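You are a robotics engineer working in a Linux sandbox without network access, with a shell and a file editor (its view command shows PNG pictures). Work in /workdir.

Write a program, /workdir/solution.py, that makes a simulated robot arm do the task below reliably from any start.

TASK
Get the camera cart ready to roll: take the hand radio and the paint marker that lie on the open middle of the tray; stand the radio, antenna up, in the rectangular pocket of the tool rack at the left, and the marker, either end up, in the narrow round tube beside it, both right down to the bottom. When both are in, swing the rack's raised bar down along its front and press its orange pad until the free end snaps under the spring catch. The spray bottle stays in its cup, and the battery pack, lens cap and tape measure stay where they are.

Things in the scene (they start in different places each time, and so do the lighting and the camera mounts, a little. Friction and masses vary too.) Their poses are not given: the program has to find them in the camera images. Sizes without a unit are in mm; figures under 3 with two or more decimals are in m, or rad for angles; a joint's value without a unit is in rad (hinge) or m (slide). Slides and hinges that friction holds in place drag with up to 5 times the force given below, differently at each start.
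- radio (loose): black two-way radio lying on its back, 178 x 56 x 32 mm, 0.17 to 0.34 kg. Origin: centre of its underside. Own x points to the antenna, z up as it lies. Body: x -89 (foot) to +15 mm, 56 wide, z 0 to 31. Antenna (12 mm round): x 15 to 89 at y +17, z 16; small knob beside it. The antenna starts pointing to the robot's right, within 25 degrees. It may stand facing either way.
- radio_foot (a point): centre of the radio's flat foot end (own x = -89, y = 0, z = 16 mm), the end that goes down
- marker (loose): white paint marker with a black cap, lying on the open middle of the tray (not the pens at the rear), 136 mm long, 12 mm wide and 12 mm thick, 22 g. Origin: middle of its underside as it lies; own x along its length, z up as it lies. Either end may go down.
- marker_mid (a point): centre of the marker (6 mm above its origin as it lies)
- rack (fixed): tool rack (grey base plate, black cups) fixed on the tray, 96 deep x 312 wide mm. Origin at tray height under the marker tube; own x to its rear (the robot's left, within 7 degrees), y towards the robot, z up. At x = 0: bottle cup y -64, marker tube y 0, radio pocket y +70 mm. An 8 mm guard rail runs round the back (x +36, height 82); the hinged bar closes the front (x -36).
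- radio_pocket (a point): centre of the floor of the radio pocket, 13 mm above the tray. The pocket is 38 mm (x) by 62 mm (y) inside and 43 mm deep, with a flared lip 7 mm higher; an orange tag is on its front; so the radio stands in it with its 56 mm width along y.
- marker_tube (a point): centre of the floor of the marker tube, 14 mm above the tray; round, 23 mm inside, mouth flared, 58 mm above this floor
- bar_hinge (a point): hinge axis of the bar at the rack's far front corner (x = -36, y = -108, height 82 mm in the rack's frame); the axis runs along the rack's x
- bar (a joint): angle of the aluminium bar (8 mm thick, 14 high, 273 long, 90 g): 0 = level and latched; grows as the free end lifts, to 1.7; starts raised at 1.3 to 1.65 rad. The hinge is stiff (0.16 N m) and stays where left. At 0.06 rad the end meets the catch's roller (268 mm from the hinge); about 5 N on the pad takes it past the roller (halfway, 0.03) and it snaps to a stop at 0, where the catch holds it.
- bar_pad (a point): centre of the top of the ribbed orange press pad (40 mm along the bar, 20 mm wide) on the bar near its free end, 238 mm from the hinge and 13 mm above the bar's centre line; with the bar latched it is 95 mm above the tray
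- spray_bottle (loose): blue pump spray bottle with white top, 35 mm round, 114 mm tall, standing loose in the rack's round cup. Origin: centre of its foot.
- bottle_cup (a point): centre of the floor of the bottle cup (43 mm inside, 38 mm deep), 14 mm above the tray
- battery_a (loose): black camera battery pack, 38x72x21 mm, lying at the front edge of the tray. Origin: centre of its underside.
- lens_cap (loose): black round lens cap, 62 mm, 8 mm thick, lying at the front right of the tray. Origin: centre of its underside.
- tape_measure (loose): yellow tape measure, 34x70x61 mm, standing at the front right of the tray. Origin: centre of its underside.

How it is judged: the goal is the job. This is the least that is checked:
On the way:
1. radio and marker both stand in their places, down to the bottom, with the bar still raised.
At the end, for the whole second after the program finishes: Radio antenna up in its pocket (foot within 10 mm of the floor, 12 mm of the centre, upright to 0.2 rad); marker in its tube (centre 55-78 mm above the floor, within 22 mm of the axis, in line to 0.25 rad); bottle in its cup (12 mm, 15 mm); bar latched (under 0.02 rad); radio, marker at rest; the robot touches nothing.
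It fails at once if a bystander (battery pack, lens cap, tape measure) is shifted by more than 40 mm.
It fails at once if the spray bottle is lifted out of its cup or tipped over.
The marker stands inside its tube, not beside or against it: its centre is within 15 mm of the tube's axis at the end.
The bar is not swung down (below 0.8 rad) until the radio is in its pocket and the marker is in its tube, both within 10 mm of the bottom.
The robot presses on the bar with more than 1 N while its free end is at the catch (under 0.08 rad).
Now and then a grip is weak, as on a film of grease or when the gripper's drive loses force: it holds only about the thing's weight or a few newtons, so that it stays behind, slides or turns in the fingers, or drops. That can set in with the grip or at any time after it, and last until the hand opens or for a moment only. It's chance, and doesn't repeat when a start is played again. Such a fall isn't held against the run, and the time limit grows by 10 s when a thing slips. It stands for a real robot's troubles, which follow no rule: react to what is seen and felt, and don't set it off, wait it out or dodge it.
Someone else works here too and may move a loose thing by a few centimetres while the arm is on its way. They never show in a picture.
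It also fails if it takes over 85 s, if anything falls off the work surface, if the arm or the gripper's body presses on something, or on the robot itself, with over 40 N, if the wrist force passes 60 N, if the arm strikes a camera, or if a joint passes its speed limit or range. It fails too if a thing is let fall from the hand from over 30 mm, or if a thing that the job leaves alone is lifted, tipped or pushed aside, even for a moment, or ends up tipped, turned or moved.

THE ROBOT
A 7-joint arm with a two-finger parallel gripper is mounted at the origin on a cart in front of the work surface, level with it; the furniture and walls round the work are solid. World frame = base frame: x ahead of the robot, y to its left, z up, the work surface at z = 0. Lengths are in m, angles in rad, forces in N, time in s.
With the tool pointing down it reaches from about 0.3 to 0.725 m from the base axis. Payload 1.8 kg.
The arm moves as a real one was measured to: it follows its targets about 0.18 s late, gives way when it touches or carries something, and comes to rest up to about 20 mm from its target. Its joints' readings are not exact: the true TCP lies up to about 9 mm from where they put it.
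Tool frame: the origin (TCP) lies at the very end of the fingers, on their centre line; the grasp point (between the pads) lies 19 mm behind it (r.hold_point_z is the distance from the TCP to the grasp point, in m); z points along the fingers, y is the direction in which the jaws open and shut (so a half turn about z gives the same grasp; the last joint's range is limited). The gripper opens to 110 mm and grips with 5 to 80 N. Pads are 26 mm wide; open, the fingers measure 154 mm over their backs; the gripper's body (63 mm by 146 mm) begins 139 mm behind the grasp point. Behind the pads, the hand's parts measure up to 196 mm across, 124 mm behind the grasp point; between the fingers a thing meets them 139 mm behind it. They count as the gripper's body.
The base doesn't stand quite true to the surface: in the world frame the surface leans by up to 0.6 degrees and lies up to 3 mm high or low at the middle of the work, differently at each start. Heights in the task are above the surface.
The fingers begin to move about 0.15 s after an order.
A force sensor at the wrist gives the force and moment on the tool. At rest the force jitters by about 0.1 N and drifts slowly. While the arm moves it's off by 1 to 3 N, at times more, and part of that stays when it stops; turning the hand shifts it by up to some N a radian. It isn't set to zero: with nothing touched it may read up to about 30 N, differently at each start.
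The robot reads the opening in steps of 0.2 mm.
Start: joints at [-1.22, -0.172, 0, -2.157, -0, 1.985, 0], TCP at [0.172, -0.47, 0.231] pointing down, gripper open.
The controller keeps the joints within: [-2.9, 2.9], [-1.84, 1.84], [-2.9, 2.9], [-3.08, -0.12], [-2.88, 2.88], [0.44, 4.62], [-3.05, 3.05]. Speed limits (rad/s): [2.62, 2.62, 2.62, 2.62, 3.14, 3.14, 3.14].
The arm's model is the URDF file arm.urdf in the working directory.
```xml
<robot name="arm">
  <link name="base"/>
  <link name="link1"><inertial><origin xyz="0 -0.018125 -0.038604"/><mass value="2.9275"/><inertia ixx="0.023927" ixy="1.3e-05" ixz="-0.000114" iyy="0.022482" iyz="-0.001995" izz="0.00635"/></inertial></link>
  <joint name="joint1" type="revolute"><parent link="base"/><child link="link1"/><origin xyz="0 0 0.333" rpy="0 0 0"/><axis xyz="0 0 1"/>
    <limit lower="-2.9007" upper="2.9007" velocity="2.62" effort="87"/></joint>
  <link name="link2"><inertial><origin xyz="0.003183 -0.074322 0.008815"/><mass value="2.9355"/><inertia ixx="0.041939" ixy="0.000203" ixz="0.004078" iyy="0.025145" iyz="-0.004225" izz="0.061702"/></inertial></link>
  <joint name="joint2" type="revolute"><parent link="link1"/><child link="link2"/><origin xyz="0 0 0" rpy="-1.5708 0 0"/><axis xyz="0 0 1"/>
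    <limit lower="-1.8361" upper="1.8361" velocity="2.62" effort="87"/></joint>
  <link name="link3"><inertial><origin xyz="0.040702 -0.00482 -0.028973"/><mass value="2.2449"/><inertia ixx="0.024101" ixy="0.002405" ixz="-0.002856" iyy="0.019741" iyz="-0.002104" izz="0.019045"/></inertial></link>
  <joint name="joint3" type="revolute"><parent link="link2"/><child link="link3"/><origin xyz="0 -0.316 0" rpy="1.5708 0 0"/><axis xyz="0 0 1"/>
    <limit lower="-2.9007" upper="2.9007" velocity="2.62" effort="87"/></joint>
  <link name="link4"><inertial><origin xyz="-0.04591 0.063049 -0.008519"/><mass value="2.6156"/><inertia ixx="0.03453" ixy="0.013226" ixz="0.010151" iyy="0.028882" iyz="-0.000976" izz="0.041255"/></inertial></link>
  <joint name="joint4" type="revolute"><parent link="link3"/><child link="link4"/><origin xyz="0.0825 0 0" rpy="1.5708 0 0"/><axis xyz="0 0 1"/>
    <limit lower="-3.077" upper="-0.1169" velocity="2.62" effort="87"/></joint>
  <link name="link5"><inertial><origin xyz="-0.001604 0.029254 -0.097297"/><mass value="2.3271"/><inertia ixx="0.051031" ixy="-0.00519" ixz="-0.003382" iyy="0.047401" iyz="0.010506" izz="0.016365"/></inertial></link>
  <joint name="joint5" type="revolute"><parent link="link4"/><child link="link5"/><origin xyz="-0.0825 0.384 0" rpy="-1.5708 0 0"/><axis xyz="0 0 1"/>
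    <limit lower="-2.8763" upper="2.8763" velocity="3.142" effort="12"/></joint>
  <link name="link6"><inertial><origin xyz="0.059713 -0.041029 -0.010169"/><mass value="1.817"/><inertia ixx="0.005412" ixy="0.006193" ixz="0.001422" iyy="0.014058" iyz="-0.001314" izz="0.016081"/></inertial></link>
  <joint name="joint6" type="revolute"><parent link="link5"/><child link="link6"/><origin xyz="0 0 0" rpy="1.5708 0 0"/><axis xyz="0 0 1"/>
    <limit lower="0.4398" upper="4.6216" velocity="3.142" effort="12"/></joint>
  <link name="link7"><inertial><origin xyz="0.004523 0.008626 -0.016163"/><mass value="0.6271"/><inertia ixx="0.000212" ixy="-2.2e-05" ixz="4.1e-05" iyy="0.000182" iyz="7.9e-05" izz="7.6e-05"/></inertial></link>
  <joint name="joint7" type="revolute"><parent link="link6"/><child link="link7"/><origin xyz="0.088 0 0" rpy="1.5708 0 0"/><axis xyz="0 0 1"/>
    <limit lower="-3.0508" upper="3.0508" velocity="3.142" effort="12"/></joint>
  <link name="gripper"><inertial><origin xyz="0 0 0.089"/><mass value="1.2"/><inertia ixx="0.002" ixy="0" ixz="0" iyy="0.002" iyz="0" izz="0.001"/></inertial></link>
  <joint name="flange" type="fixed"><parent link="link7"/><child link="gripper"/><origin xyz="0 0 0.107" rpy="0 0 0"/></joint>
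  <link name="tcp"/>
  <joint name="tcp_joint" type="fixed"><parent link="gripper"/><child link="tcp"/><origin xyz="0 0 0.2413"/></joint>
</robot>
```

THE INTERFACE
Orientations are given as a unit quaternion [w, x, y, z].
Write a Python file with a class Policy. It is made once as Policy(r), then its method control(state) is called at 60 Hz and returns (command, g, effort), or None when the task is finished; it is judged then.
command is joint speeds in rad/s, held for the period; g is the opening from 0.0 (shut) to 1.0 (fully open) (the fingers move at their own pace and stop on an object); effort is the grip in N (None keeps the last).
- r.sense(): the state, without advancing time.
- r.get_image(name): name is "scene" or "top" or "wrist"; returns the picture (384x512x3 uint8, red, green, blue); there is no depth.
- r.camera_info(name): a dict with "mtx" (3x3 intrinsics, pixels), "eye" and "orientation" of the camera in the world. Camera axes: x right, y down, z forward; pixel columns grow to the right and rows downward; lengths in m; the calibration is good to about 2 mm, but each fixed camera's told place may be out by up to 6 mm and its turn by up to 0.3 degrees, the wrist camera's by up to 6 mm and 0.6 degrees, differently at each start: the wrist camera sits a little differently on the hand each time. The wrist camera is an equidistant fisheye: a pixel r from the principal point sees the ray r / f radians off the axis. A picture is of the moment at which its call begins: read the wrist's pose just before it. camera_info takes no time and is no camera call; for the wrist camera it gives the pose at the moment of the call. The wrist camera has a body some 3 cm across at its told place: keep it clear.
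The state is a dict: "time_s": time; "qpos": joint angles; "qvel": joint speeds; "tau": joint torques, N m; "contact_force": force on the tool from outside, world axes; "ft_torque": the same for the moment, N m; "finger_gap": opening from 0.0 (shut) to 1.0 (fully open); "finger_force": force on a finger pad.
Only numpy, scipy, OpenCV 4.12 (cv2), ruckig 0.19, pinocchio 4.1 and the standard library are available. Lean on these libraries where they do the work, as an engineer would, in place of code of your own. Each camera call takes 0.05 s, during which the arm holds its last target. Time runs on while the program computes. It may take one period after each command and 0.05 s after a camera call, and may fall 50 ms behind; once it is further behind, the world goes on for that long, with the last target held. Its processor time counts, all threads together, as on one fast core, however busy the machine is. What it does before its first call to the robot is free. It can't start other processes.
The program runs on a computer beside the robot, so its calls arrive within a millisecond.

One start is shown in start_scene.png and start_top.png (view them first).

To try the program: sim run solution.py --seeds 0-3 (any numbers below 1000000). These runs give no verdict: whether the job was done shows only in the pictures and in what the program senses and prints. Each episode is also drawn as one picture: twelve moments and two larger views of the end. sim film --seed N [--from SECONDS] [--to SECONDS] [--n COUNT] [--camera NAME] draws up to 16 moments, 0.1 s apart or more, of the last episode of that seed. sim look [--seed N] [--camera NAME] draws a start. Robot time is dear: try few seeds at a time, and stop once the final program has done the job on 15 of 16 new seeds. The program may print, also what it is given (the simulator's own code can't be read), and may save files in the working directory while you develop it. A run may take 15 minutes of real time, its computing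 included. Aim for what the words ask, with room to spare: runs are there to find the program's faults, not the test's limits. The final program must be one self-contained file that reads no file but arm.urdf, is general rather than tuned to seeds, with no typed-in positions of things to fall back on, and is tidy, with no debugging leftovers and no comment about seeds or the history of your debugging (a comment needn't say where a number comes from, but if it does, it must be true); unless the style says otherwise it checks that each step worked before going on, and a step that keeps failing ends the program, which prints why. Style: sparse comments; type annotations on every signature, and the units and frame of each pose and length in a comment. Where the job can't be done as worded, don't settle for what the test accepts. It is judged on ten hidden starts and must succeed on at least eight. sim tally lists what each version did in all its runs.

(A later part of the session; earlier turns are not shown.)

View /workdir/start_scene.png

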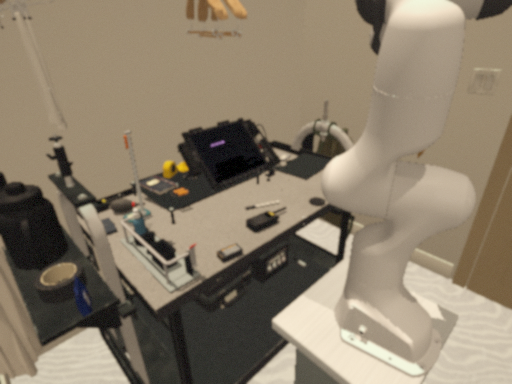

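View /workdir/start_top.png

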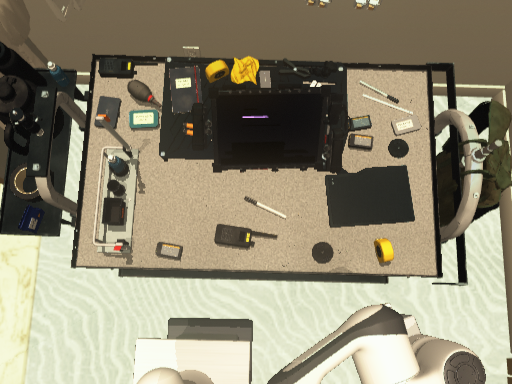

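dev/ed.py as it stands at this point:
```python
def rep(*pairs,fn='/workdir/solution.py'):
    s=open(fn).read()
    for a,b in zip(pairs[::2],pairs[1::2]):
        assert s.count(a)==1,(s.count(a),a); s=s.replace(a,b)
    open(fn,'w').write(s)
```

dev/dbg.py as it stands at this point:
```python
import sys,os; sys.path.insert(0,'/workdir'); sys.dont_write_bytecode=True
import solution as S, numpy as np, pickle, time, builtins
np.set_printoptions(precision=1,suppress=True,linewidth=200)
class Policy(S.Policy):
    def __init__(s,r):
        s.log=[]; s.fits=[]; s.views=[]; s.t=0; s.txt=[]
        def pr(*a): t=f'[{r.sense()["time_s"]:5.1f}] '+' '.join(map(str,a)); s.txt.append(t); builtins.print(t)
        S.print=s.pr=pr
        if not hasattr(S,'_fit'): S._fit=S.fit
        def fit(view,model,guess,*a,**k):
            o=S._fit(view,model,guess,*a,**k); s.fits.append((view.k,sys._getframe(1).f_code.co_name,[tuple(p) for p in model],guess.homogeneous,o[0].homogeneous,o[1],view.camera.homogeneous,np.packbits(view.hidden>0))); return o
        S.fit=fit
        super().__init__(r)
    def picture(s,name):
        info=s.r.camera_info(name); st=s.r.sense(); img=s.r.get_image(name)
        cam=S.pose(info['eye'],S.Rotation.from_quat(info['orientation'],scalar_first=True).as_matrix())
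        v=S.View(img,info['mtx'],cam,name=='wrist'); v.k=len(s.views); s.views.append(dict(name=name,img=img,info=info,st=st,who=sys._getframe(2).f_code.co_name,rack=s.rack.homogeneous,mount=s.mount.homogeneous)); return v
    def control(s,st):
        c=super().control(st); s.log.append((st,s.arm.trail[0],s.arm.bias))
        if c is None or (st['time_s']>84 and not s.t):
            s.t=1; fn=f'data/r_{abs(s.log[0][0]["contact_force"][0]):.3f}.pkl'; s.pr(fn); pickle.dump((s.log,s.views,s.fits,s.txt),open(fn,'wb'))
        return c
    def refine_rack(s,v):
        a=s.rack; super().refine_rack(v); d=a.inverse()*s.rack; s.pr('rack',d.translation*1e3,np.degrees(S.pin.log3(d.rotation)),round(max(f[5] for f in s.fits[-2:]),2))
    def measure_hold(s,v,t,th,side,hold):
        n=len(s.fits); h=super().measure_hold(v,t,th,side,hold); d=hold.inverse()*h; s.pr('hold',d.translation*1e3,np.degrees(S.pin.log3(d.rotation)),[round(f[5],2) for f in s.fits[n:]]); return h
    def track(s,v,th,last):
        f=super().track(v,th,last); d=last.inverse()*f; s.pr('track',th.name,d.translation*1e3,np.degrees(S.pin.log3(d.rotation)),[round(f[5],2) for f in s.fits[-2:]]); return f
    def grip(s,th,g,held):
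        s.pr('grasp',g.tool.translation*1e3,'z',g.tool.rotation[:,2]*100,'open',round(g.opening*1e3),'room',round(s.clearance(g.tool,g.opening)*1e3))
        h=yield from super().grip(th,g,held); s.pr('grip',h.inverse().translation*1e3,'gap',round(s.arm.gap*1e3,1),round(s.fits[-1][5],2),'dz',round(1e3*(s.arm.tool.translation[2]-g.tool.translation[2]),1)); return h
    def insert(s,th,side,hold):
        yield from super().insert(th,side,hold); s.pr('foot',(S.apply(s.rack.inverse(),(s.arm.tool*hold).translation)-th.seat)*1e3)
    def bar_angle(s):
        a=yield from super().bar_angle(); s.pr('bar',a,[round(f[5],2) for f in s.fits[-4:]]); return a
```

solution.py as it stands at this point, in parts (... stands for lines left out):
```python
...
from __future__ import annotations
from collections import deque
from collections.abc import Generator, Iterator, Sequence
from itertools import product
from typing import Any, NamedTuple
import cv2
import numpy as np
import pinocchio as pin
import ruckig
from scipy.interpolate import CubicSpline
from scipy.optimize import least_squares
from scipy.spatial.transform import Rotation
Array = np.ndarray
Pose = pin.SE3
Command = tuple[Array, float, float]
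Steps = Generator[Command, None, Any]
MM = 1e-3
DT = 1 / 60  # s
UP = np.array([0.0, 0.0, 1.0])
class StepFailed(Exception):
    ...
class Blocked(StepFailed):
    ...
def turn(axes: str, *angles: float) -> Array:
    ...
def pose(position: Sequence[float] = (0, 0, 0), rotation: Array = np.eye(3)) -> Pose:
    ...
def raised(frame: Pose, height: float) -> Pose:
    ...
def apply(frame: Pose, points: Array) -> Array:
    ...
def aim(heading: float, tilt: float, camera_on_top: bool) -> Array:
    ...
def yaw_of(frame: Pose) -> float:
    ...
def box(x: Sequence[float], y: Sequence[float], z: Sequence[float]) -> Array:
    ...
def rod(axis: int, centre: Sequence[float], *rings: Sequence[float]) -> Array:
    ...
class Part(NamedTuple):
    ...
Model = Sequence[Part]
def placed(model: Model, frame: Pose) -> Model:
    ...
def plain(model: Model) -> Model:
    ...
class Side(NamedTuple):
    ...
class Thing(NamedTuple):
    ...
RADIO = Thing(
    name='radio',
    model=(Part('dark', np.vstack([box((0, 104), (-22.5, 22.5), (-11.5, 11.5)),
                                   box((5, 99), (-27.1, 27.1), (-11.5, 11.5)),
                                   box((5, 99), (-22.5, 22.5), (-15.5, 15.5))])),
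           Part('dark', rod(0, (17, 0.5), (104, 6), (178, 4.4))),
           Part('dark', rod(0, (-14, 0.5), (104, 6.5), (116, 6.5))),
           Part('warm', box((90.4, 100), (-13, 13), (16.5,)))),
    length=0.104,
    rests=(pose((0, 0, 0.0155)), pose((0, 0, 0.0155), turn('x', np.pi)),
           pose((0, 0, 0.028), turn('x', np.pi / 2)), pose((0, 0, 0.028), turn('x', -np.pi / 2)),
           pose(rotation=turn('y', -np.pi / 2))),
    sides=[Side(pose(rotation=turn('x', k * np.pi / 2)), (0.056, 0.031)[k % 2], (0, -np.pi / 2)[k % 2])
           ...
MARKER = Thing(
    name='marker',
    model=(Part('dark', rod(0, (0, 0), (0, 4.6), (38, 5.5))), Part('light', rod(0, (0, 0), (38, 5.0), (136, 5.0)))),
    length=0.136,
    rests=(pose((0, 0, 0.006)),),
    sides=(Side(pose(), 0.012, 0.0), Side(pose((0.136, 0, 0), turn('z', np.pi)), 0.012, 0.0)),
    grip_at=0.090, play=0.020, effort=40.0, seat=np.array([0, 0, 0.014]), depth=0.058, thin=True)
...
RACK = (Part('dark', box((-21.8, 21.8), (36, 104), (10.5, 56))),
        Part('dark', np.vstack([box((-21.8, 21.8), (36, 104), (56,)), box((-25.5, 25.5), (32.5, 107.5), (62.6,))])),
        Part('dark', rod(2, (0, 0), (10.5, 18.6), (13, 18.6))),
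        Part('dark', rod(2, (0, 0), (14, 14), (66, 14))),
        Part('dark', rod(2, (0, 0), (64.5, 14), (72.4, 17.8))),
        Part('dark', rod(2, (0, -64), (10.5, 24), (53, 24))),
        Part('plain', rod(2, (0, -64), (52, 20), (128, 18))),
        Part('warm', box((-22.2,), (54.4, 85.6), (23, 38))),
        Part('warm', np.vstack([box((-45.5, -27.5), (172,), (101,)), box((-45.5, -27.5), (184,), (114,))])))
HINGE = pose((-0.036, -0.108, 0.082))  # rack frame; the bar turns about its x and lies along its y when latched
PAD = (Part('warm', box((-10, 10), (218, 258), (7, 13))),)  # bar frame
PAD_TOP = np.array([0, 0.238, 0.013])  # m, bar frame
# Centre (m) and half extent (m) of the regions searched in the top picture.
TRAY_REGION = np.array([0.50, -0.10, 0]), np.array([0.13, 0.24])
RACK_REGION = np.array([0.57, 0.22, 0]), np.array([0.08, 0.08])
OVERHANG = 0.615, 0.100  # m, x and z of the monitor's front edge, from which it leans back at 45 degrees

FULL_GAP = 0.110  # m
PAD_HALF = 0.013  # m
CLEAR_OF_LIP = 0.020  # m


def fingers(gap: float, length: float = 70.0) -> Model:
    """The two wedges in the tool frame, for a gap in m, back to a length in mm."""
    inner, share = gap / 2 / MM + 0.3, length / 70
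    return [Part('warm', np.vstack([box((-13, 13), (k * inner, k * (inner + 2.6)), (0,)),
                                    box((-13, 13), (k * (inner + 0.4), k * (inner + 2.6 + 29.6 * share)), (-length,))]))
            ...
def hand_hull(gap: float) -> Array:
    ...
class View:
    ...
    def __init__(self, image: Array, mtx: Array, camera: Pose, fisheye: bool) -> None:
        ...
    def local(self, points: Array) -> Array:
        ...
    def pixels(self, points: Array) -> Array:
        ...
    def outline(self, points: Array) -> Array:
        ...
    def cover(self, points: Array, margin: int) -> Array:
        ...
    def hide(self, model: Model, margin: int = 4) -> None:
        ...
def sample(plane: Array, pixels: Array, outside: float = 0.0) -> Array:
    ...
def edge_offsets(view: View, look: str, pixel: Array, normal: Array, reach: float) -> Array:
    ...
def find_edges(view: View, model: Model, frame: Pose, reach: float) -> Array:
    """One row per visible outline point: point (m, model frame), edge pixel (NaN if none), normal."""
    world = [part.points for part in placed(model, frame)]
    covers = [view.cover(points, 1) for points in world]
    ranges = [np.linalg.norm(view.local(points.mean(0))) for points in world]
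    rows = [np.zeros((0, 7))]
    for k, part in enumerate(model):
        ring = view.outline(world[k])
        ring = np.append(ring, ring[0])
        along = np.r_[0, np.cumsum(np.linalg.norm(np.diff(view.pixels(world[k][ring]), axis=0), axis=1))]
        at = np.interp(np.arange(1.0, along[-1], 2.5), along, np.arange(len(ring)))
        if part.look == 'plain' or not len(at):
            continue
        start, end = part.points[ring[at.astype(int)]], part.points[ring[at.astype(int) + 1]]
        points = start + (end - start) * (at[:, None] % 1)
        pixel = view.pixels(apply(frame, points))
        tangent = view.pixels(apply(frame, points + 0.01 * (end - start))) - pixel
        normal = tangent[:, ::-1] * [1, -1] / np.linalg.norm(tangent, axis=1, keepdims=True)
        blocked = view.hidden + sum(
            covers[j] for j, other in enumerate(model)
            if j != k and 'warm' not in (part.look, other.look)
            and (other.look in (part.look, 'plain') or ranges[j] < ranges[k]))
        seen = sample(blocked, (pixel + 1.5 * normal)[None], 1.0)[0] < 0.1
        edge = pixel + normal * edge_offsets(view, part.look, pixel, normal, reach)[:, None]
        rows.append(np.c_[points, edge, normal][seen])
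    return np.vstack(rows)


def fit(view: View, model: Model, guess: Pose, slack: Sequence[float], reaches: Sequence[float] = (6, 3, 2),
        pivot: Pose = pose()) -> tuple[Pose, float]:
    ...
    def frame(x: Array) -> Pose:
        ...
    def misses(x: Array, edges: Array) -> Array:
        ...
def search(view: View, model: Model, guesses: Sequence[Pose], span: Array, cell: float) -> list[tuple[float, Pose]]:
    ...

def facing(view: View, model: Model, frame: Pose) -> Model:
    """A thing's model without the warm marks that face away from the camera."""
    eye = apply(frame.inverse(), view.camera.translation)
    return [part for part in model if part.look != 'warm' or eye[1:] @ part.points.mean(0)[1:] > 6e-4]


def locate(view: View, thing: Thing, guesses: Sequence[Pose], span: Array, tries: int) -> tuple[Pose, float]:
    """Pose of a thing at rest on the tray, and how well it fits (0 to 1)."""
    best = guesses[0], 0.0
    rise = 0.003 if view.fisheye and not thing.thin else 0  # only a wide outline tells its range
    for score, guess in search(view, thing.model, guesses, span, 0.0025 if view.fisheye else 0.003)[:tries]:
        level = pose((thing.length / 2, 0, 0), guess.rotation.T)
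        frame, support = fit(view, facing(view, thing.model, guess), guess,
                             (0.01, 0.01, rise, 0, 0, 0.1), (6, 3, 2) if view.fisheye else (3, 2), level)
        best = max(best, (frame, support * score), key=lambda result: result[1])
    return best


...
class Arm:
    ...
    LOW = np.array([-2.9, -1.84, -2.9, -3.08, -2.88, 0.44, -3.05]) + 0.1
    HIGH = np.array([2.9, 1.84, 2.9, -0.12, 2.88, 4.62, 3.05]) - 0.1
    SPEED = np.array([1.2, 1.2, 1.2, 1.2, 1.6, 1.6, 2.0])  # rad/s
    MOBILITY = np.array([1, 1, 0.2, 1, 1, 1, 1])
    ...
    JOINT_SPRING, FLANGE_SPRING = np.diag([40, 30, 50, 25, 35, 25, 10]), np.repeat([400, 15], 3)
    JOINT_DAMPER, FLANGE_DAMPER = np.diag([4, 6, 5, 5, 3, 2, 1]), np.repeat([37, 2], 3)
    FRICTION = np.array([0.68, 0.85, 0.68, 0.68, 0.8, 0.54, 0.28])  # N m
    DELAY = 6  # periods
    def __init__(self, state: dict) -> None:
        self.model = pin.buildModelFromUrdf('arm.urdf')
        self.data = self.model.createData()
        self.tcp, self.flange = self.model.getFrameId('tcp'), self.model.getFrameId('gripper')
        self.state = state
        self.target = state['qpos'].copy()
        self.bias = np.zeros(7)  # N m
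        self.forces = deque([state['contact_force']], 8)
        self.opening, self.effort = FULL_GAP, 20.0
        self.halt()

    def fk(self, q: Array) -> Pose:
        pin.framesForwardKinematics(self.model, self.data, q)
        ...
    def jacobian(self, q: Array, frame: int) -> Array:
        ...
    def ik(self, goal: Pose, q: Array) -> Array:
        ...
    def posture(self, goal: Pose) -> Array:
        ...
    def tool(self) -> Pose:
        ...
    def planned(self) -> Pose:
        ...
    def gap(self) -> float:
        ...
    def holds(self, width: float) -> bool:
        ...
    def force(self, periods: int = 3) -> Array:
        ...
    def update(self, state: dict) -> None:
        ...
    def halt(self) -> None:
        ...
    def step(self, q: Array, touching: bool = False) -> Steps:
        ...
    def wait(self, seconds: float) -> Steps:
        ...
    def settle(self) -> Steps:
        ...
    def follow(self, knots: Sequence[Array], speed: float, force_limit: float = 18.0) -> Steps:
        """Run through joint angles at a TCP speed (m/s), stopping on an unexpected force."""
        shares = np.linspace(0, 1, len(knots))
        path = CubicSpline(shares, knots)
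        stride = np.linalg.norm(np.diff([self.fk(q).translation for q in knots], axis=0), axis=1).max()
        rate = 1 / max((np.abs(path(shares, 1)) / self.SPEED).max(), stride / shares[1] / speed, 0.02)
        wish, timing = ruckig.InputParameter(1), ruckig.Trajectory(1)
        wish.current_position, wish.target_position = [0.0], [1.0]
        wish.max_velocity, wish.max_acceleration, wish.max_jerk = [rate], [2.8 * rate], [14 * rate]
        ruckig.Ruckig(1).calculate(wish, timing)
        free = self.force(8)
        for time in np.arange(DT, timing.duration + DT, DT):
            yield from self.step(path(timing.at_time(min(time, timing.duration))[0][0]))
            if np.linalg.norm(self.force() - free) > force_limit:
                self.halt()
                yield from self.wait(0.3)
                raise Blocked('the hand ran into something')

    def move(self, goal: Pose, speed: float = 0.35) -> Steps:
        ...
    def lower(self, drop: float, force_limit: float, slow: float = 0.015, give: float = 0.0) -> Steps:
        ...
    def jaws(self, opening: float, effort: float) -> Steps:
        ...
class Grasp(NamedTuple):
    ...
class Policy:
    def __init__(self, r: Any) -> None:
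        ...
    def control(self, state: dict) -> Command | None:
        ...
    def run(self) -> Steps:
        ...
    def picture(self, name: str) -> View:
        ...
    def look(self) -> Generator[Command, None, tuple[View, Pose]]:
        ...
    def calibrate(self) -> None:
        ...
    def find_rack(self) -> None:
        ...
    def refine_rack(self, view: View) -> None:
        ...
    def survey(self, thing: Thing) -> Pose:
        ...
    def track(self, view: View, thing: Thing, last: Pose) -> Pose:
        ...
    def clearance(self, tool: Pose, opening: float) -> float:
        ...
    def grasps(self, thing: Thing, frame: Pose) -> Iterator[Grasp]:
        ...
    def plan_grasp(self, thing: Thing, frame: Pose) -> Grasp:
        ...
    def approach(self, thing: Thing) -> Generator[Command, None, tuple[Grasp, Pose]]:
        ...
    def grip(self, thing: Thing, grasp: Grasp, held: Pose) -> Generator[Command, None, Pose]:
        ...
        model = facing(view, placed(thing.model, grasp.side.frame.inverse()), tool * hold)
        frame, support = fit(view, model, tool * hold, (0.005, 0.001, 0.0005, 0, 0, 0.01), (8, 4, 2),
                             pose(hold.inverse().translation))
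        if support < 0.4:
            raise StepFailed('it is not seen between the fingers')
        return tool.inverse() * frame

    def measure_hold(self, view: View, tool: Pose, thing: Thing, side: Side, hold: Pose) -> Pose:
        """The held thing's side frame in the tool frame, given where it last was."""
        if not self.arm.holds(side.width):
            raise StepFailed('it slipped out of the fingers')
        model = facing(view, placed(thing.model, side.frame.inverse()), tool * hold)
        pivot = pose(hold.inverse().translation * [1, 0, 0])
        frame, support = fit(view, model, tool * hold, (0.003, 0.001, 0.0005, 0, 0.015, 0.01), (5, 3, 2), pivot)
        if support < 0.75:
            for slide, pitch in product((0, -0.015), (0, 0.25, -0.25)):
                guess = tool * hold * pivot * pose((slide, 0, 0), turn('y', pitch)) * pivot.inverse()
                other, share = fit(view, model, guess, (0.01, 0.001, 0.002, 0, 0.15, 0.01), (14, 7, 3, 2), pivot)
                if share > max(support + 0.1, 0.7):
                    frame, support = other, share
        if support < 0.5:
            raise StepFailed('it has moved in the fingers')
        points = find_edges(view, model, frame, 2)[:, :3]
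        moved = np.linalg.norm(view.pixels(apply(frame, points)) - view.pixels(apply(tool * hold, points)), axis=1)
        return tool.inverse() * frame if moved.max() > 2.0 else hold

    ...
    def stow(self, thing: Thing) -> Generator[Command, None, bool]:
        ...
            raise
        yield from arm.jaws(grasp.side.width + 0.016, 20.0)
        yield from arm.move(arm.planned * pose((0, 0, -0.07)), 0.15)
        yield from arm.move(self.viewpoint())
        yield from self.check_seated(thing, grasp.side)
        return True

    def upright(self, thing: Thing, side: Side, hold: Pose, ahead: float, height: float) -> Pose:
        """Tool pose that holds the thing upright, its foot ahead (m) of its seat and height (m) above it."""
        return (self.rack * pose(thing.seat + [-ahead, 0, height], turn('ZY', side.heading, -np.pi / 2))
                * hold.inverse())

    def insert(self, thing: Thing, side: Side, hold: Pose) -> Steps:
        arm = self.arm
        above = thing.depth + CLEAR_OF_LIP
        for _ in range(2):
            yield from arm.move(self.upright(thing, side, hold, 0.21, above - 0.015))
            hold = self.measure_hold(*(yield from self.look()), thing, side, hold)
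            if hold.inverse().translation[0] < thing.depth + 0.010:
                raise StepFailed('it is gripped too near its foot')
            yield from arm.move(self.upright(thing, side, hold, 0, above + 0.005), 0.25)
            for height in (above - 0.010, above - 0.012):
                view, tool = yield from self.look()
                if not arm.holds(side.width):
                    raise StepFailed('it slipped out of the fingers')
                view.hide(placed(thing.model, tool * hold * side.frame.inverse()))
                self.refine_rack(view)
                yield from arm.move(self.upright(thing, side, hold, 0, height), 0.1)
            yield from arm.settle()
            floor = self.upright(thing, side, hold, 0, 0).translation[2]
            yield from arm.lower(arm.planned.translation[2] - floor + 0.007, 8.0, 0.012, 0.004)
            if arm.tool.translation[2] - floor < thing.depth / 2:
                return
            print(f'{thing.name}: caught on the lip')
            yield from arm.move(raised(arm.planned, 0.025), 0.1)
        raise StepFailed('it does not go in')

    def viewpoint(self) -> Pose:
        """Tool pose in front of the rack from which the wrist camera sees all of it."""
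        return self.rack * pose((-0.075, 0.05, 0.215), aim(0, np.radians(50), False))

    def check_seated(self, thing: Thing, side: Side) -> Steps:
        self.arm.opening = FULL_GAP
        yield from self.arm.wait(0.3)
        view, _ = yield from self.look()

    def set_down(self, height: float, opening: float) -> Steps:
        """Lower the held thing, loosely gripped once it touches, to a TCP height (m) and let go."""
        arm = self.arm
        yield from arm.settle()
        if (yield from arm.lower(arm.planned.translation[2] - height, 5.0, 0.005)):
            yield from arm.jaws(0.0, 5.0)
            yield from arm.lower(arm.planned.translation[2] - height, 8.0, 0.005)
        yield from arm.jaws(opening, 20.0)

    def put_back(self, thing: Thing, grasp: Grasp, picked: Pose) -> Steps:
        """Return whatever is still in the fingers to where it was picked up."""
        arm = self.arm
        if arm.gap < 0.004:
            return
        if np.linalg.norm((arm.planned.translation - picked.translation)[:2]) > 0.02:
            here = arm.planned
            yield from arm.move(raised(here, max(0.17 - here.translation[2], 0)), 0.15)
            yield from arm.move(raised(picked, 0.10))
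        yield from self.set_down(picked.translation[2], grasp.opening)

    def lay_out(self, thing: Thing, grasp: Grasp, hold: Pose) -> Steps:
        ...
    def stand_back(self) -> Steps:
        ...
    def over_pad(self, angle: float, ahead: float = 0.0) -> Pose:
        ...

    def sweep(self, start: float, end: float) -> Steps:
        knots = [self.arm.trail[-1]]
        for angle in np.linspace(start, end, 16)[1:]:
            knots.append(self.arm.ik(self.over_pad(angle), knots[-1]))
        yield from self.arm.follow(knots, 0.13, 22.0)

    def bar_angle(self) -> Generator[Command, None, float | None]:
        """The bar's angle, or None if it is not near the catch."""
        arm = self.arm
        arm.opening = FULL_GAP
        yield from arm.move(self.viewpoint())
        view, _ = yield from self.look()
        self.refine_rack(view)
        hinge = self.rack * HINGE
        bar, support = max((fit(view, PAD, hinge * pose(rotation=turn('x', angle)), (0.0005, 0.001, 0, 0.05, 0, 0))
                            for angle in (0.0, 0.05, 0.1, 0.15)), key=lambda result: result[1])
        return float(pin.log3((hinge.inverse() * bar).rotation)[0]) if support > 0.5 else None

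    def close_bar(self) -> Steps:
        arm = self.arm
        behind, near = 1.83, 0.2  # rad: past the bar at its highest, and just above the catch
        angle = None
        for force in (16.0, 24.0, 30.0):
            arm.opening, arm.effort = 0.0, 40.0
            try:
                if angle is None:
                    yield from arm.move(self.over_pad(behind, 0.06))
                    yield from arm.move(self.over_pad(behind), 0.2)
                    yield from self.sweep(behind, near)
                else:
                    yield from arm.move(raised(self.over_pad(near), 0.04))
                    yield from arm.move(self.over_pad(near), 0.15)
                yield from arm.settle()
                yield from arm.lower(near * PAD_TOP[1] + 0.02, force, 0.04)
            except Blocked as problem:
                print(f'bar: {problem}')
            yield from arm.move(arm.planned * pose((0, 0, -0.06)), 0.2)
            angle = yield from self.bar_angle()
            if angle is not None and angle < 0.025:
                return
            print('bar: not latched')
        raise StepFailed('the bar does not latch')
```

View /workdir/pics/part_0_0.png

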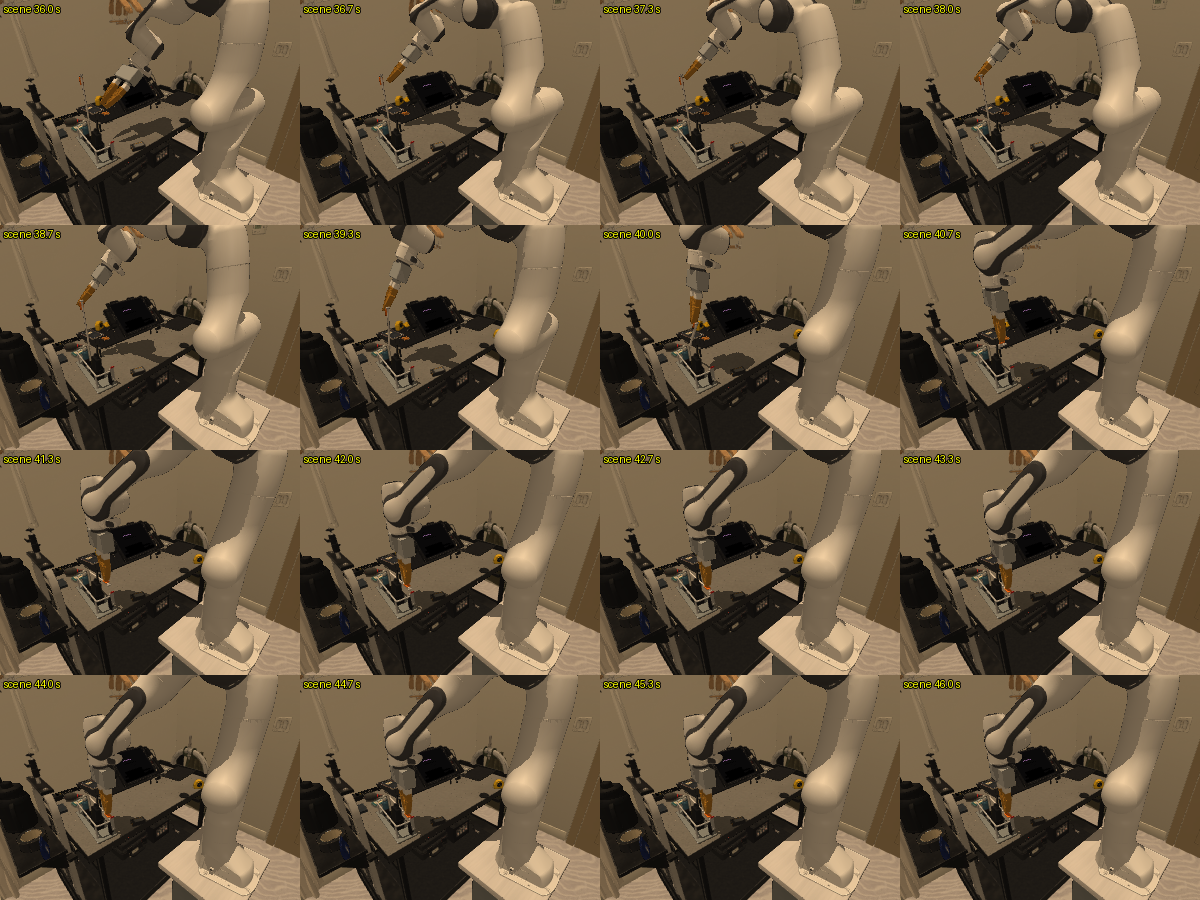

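```bash
cd /workdir; python3 - <<'E'
import sys; sys.path.insert(0,'dev')
from ed import rep
s=open('solution.py').read()
def between(a,b): return s[s.index(a):s.index(b)]
rep(between("    def measure_hold(","    def upright("),'''    def measure_hold(self, view: View, tool: Pose, thing: Thing, side: Side, hold: Pose, foot_seen: bool) -> Pose:
        """The held thing's side frame in the tool frame, given where it last was."""
        if not self.arm.holds(side.width):
            raise StepFailed('it slipped out of the fingers')
        model = facing(view, placed(thing.model, side.frame.inverse()), tool * hold)
        if landmarks_agree(view, model, tool * hold, foot_seen):
            return hold
        pivot = pose(hold.inverse().translation * [1, 0, 0])
        pitches, slack = ((0, 0.2, -0.2), 0.05) if foot_seen else ((0,), 0)
        best = 0.5 if foot_seen else 0.2, None
        for slide, pitch in product(np.arange(0, -0.04, -0.009), pitches):
            guess = tool * hold * pivot * pose((slide, 0, 0), turn('y', pitch)) * pivot.inverse()
            frame, support = fit(view, model, guess, (0.01, 0.001, 0, 0, slack, 0.005), (9, 4, 2), pivot)
            merit = support - 0.3 * np.linalg.norm(pin.log3((tool * hold).rotation.T @ frame.rotation))
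            if merit > best[0] and landmarks_agree(view, model, frame, foot_seen):
                best = merit, tool.inverse() * frame
        if best[1] is None:
            raise StepFailed('it has turned or slid in the fingers')
        print(f'{thing.name}: its foot has slipped by {np.linalg.norm(best[1].translation - hold.translation) / MM:.0f} mm')
        return best[1]

    # ---- placing

    def stow(self, thing: Thing) -> Generator[Command, None, bool]:
        """Take a thing to its seat; False if it was only laid down in a better way."""
        arm = self.arm
        grasp, held = yield from self.approach(thing)
        try:
            hold = yield from self.grip(thing, grasp, held)
        except StepFailed:
            yield from arm.jaws(grasp.opening, 20.0)
            raise
        picked = arm.planned
        try:
            yield from arm.move(raised(picked, 0.035), 0.15)
            lifted = self.measure_hold(*(yield from self.look()), thing, grasp.side, hold, True)
            if np.linalg.norm(lifted.translation - hold.translation) > 0.005:
                raise StepFailed('it slipped as it was lifted')
            if not grasp.upright:
                yield from self.lay_out(thing, grasp, lifted)
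                return False
            yield from self.insert(thing, grasp.side, lifted)
            yield from arm.jaws(grasp.side.width + 0.016, 20.0)
        except StepFailed as problem:
            over_seat = np.linalg.norm(apply(self.rack.inverse(), arm.tool.translation)[:2] - thing.seat[:2]) < 0.04
            if arm.holds(grasp.side.width) or not over_seat:
                yield from self.put_back(thing, grasp, picked)
                raise
            print(f'{thing.name}: {problem}, over its seat')
            yield from arm.jaws(grasp.side.width + 0.016, 20.0)
        yield from arm.move(arm.planned * pose((0, 0, -0.06)), 0.15)
        if not self.seated((yield from self.view_rack()), thing):
            raise StepFailed('it is not seen standing in the rack')
        return True

''',
between("    def insert(","    def set_down("),'''    def insert(self, thing: Thing, side: Side, hold: Pose) -> Steps:
        arm = self.arm
        for _ in range(2):
            yield from arm.move(self.upright(thing, side, hold, 0.22, thing.depth))
            hold = self.measure_hold(*(yield from self.look()), thing, side, hold, True)
            if hold.inverse().translation[0] < thing.depth + 0.010:
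                raise StepFailed('it is gripped too near its foot')
            yield from arm.move(self.upright(thing, side, hold, 0.07, thing.depth + 0.028), 0.35, 
                                self.upright(thing, side, hold, 0, thing.depth + 0.028))
            for height in (0.010, 0.008):
                view, tool = yield from self.look()
                hold = self.measure_hold(view, tool, thing, side, hold, False)
                view.hide(placed(thing.model, tool * hold * side.frame.inverse()))
                self.refine_rack(view)
                yield from arm.move(self.upright(thing, side, hold, 0, thing.depth + height), 0.1)
            yield from arm.settle()
            floor = self.upright(thing, side, hold, 0, 0).translation[2]
            yield from arm.lower(arm.planned.translation[2] - floor + 0.008, 6.0, 0.012, 0.004)
            if arm.tool.translation[2] - floor < thing.depth / 2:
                return
            print(f'{thing.name}: caught on the lip')
            yield from arm.move(raised(arm.planned, 0.03), 0.1)
        raise StepFailed('it does not go in')

    def view_rack(self) -> Generator[Command, None, View]:
        """A wrist picture of the whole rack from its front."""
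        yield from self.arm.move(self.rack * pose((-0.075, 0.05, 0.215), aim(0, np.radians(50), False)))
        view, _ = yield from self.look()
        self.refine_rack(view)
        return view

    def seated(self, view: View, thing: Thing) -> bool:
        """Whether the thing is seen standing on the floor of its seat."""
        walls = plain([Part('', rod(2, (0, 0), (14, 14), (64, 14))), Part('', box((-26, -20), (32, 108), (10, 63)))])
        best = 0.0
        lean = 0.1 if thing.thin else 0.01
        for side, tip in product(thing.sides, ((0, 0), (lean, 0), (-lean, 0), (0, lean), (0, -lean))[:1 + 4 * thing.thin]):
            foot = self.rack * pose(thing.seat, turn('ZY', side.heading, -np.pi / 2))
            model = [Part(part.look, np.maximum(part.points, [thing.depth + 0.012, -1, -1]))
                     for part in facing(view, placed(thing.model, side.frame.inverse()), foot)
                     if part.points[:, 0].max() > thing.depth + 0.012]
            pivot = pose((thing.depth / 2, 0, 0))
            guess = foot * pivot * pose(rotation=turn('yz', *tip)) * pivot.inverse()
            frame, support = fit(view, model, guess, (0.001, 0.001, 0.001, 0.02, 0.03, 0.03), pivot=pivot)
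            if np.linalg.norm(frame.translation - foot.translation) < 0.010:
                best = max(best, support)
        print('seated', thing.name, round(best,2))
        return best > 0.3

''',
"""            yield from arm.move(self.upright(thing, side, hold, 0.07, thing.depth + 0.028), 0.35, 
                                self.upright(thing, side, hold, 0, thing.depth + 0.028))
""","""            yield from arm.move(self.upright(thing, side, hold, 0, thing.depth + 0.028), 0.3)
""",
between("    def bar_angle(","        hinge = self.rack"),'''    def bar_angle(self, view: View) -> float | None:
        """The bar's angle, or None if it is not near the catch."""
''',
"            angle = yield from self.bar_angle()\n","            view = yield from self.view_rack()\n            angle = self.bar_angle(view)\n",
"""            if angle is not None and angle < 0.025:
                return
""","""            if angle is not None and angle < 0.025:
                for thing in (RADIO, MARKER):
                    if not self.seated(view, thing):
                        raise StepFailed(f'the {thing.name} is no longer seen in the rack')
                return
""",
'''        """A wrist picture of the whole rack from its front."""
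''','''        """A wrist picture of the whole rack from its front."""
        self.arm.opening = 0.07
''',
"""                self.halt()
                return True
""","""                self.halt()
                yield from self.wait(0.25)
                return True
""",
"def locate(",'''def landmarks_agree(view: View, model: Model, frame: Pose, foot_seen: bool) -> bool:
    """Whether the edges that cross a held thing, at its foot and on its face, are where its side frame puts them."""
    edges = find_edges(view, model, frame, 3)
    edges = edges[np.abs(edges[:, 6]) > 0.7]
    close = np.linalg.norm(view.pixels(apply(frame, edges[:, :3])) - edges[:, 3:5], axis=1) < 1.8
    foot = (edges[:, 0] < 0.008) & foot_seen
    face = (edges[:, 0] > 0.03) & (edges[:, 0] < 0.1005) & (edges[:, 2] > 0)
    if foot_seen and not foot.any():
        return False
    return all(close[group].mean() >= 0.5 for group in (foot, face) if group.sum() > 2)


def locate(''',
"at = np.interp(np.arange(1.0, along[-1], 2.5)","at = np.interp(np.arange(1.0, along[-1], 2.0)",
"CLEAR_OF_LIP = 0.020  # m\n","",
"yield from arm.lower(near * PAD_TOP[1] + 0.02, force, 0.04)","yield from arm.lower(near * PAD_TOP[1] + 0.04, force, 0.06)",
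"for force in (16.0, 24.0, 30.0)","for force in (14.0, 22.0, 28.0)",
)
rep("def measure_hold(s,v,t,th,side,hold):","def measure_hold(s,v,t,th,side,hold,fs):","measure_hold(v,t,th,side,hold);","measure_hold(v,t,th,side,hold,fs);","s.pr('hold',d.tr","len(s.fits)>n and s.pr('hold',d.tr",
"""    def bar_angle(s):
        a=yield from super().bar_angle();""","""    def bar_angle(s,v):
        a=super().bar_angle(v);""",fn='dev/dbg.py')
E
sim run dev/dbg.py --seeds 1-4
```

```text
seed 1: ran (48.83 s, 0.33 s of it while the program computed)
  peaks (forces smoothed over 0.04 s; joint_speed as a share of its limit): {'wrist_N': 17.37, 'joint_speed': 0.63}
  printed:
    [  2.3] track radio [12.8  7.2 -3.8] [ 0.  -0.  -0.3] [1.0, 0.99]
    [  3.3] track radio [-0.1  0.1  1.5] [ 0.  -0.  -0.2] [0.97, 0.97]
    [  3.7] grasp [ 447.4 -202.4   11.2] z [  9.7  70.  -70.7] open 70 room 99
    [  5.6] grip [70.5  0.7 -2.5] gap 51.7 0.95 dz 0.1
    [ 10.7] rack [-12.2  -8.1  -2. ] [-0.   0.4  0.1] 0.97
    [ 11.7] rack [ 0.4  0.1 -0.3] [-0.1  0.  -0.1] 0.94
    [ 14.4] foot [ 1.7 -1.4  1.1]
    [ 17.0] rack [-2.1  2.  -3. ] [-0.   0.  -0.3] 0.87
    [ 17.1] seated radio 0.52
    [ 19.6] track marker [13.3 10.2  0. ] [ 0. -0. -2.] [0.36, 0.79]
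    [ 20.6] track marker [-0.3 -1.1  0. ] [0.  0.  0.3] [0.84, 0.81]
    [ 21.0] grasp [ 531.1 -145.9    4. ] z [ 14.3  69.3 -70.7] open 32 room 39
    [ 24.0] grip [91.5  0.4  3.7] gap 8.0 0.82 dz 4.1
    [ 29.1] rack [-0.5 -1.8  3. ] [0.  0.1 0.3] 0.89
    [ 30.0] rack [0.2 0.  0.1] [-0.  0. -0.] 0.9
    [ 32.8] foot [ 2.5 -1.3  2. ]
    [ 35.4] rack [ 0.4  1.7 -3.3] [-0.1 -0.  -0.4] 0.86
    [ 35.5] seated marker 0.72
    [ 47.1] rack [-0.1  0.1 -0.3] [ 0.1  0.  -0. ] 0.66
    [ 47.1] bar -0.028506217559309932 [0.98, 0.96, 0.02, 0.0]
    [ 47.2] seated radio 0.25
    [ 47.2] giving up: the radio is no longer seen in the rack
    [ 47.5] data/r_1.978.pkl
seed 2: ran (48.53 s, 0.42 s of it while the program computed)
  peaks (forces smoothed over 0.04 s; joint_speed as a share of its limit): {'wrist_N': 17.68, 'joint_speed': 0.64}; upsets: ['radio was moved 19 mm at 1.4 s']
  printed:
    [  2.3] track radio [ 9.6 17.1 -5.5] [0.  0.  0.3] [0.99, 0.99]
    [  3.3] track radio [-1.1 -0.3  0.9] [0.  0.  0.1] [0.97, 0.97]
    [  3.7] grasp [ 560.7 -127.4    8.9] z [ 35.6  61.1 -70.7] open 80 room 12
    [  5.6] grip [71.4  2.  -3.8] gap 54.5 0.91 dz -0.1
    [ 10.7] rack [-5.4 -0.9 -0.3] [-1.   0.  -0.2] 0.99
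    [ 11.6] rack [0.3 0.2 0.2] [-0.  -0.  -0.1] 0.99
    [ 14.3] foot [ 1.7 -0.3  1.2]
    [ 16.9] rack [-0.9  0.9 -2.2] [-0.  -0.  -0.4] 0.91
    [ 17.0] seated radio 0.31
    [ 19.6] track marker [10.6 -3.2  0. ] [ 0.  -0.  -1.1] [0.82, 0.81]
    [ 20.6] track marker [ 0.  -0.6  0. ] [ 0.  -0.  -0.1] [0.76, 0.8]
    [ 21.0] grasp [ 437.6 -165.1    4. ] z [  7.2  70.3 -70.7] open 32 room 119
    [ 24.1] grip [93.3  0.5  3.7] gap 8.0 0.77 dz 2.7
    [ 29.2] rack [-0.4 -1.4  2.1] [-0.  -0.   0.3] 0.89
    [ 30.1] rack [0.2 0.1 0.1] [-0. -0.  0.] 0.9
    [ 32.9] foot [ 2.  -0.5  2.7]
    [ 35.5] rack [ 0.2  1.2 -2.1] [ 0.  -0.  -0.3] 0.9
    [ 35.6] seated marker 0.68
    [ 46.7] rack [ 0.1 -0.   0. ] [-0.  0. -0.] 0.78
    [ 46.7] bar -0.03999615308248511 [0.85, 0.62, 0.12, 0.0]
    [ 46.8] seated radio 0.61
    [ 46.9] seated marker 0.71
    [ 46.9] done
    [ 47.2] data/r_0.512.pkl
seed 3: ran (48.68 s, 0.49 s of it while the program computed)
  peaks (forces smoothed over 0.04 s; joint_speed as a share of its limit): {'wrist_N': 18.43, 'joint_speed': 0.63}; upsets: ['radio was moved 25 mm at 1.2 s']
  printed:
    [  2.3] track radio [-19.5 -14.8  -7.2] [0.  0.  0.2] [0.93, 0.94]
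    [  3.4] track radio [-0.9  0.2  0.6] [0.  0.  0.1] [0.95, 0.95]
    [  3.7] grasp [ 526.6 -107.7    6.8] z [  9.6  70.1 -70.7] open 70 room 19
    [  5.7] grip [71.1  0.7 -2.8] gap 51.9 0.89 dz -0.0
    [ 10.6] rack [ 2.7 -7.7 -3.4] [-1.7  0.1 -0.9] 0.94
    [ 11.6] rack [0.4 0.1 0.4] [0.  0.1 0.1] 0.98
    [ 14.3] foot [ 2.  -0.6  1.4]
    [ 16.9] rack [-1.3  0.9 -2.4] [ 0.   0.1 -0.3] 0.86
    [ 17.0] seated radio 0.33
    [ 19.6] track marker [ 6.3 -0.8  0. ] [ 0.  -0.  -0.7] [0.87, 0.87]
    [ 20.6] track marker [ 0.1 -0.1  0. ] [0.  0.  0.3] [0.82, 0.83]
    [ 21.0] grasp [ 448.8 -238.7    4. ] z [ -5.9  70.5 -70.7] open 32 room 82
    [ 24.3] grip [94.8  0.9  3.6] gap 8.0 0.85 dz 0.2
    [ 29.4] rack [-0.2 -1.1  2.1] [-0.1 -0.   0.3] 0.89
    [ 30.4] rack [ 0.2  0.1 -0. ] [-0.1 -0.  -0.1] 0.88
    [ 33.0] foot [1.8 0.4 3.3]
    [ 35.6] rack [-0.3  0.9 -1.9] [ 0.1  0.4 -0.1] 0.85
    [ 35.7] seated marker 0.56
    [ 46.8] rack [-0.1 -0.1  0.1] [0.  0.  0.1] 0.7
    [ 46.8] bar -0.03850147936228786 [0.88, 0.67, 0.02, 0.0]
    [ 46.9] seated radio 0.83
    [ 47.0] seated marker 0.59
    [ 47.0] done
    [ 47.3] data/r_6.228.pkl
seed 4: ran (27.16 s, 1.72 s of it while the program computed)
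  peaks (forces smoothed over 0.04 s; joint_speed as a share of its limit): {'wrist_N': 3.38, 'joint_speed': 0.63}
  printed:
    [  2.4] track radio [ 4.9  6.2 -3.1] [0.  0.  0.4] [0.98, 0.98]
    [  3.4] track radio [-0.2  0.4  1.5] [ 0.  -0.  -0.1] [0.95, 0.95]
    [  3.8] grasp [ 453.1 -134.8   11.9] z [ 11.3  69.8 -70.7] open 70 room 95
    [  5.7] grip [72.   0.6 -2.2] gap 51.9 0.8 dz 0.0
    [ 10.7] rack [ -0.8 -10.6   0.8] [-0.3  0.1  0.3] 0.99
    [ 11.7] rack [-0.1  0.2  0.4] [-0.   0.1  0.1] 0.99
    [ 14.3] foot [ 2.  -1.6 -1.2]
    [ 17.1] rack [-1.5  1.1 -2.6] [ 0.1  0.2 -0.5] 0.91
    [ 17.1] seated radio 0.0
    [ 17.1] radio: it is not seen standing in the rack
    [ 20.6] radio: the radio is not seen on the tray
    [ 21.9] radio: the radio is not seen on the tray
    [ 23.1] radio: the radio is not seen on the tray
    [ 24.3] radio: the radio is not seen on the tray
    [ 25.6] radio: the radio is not seen on the tray
    [ 25.6] giving up: the radio could not be stowed
    [ 25.9] data/r_15.493.pkl
seed 1 drawn, picture: /workdir/pics/film_34_1.png
seed 2 drawn, picture: /workdir/pics/film_34_2.png
seed 3 drawn, picture: /workdir/pics/film_34_3.png
seed 4 drawn, picture: /workdir/pics/film_34_4.png
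4 run
```

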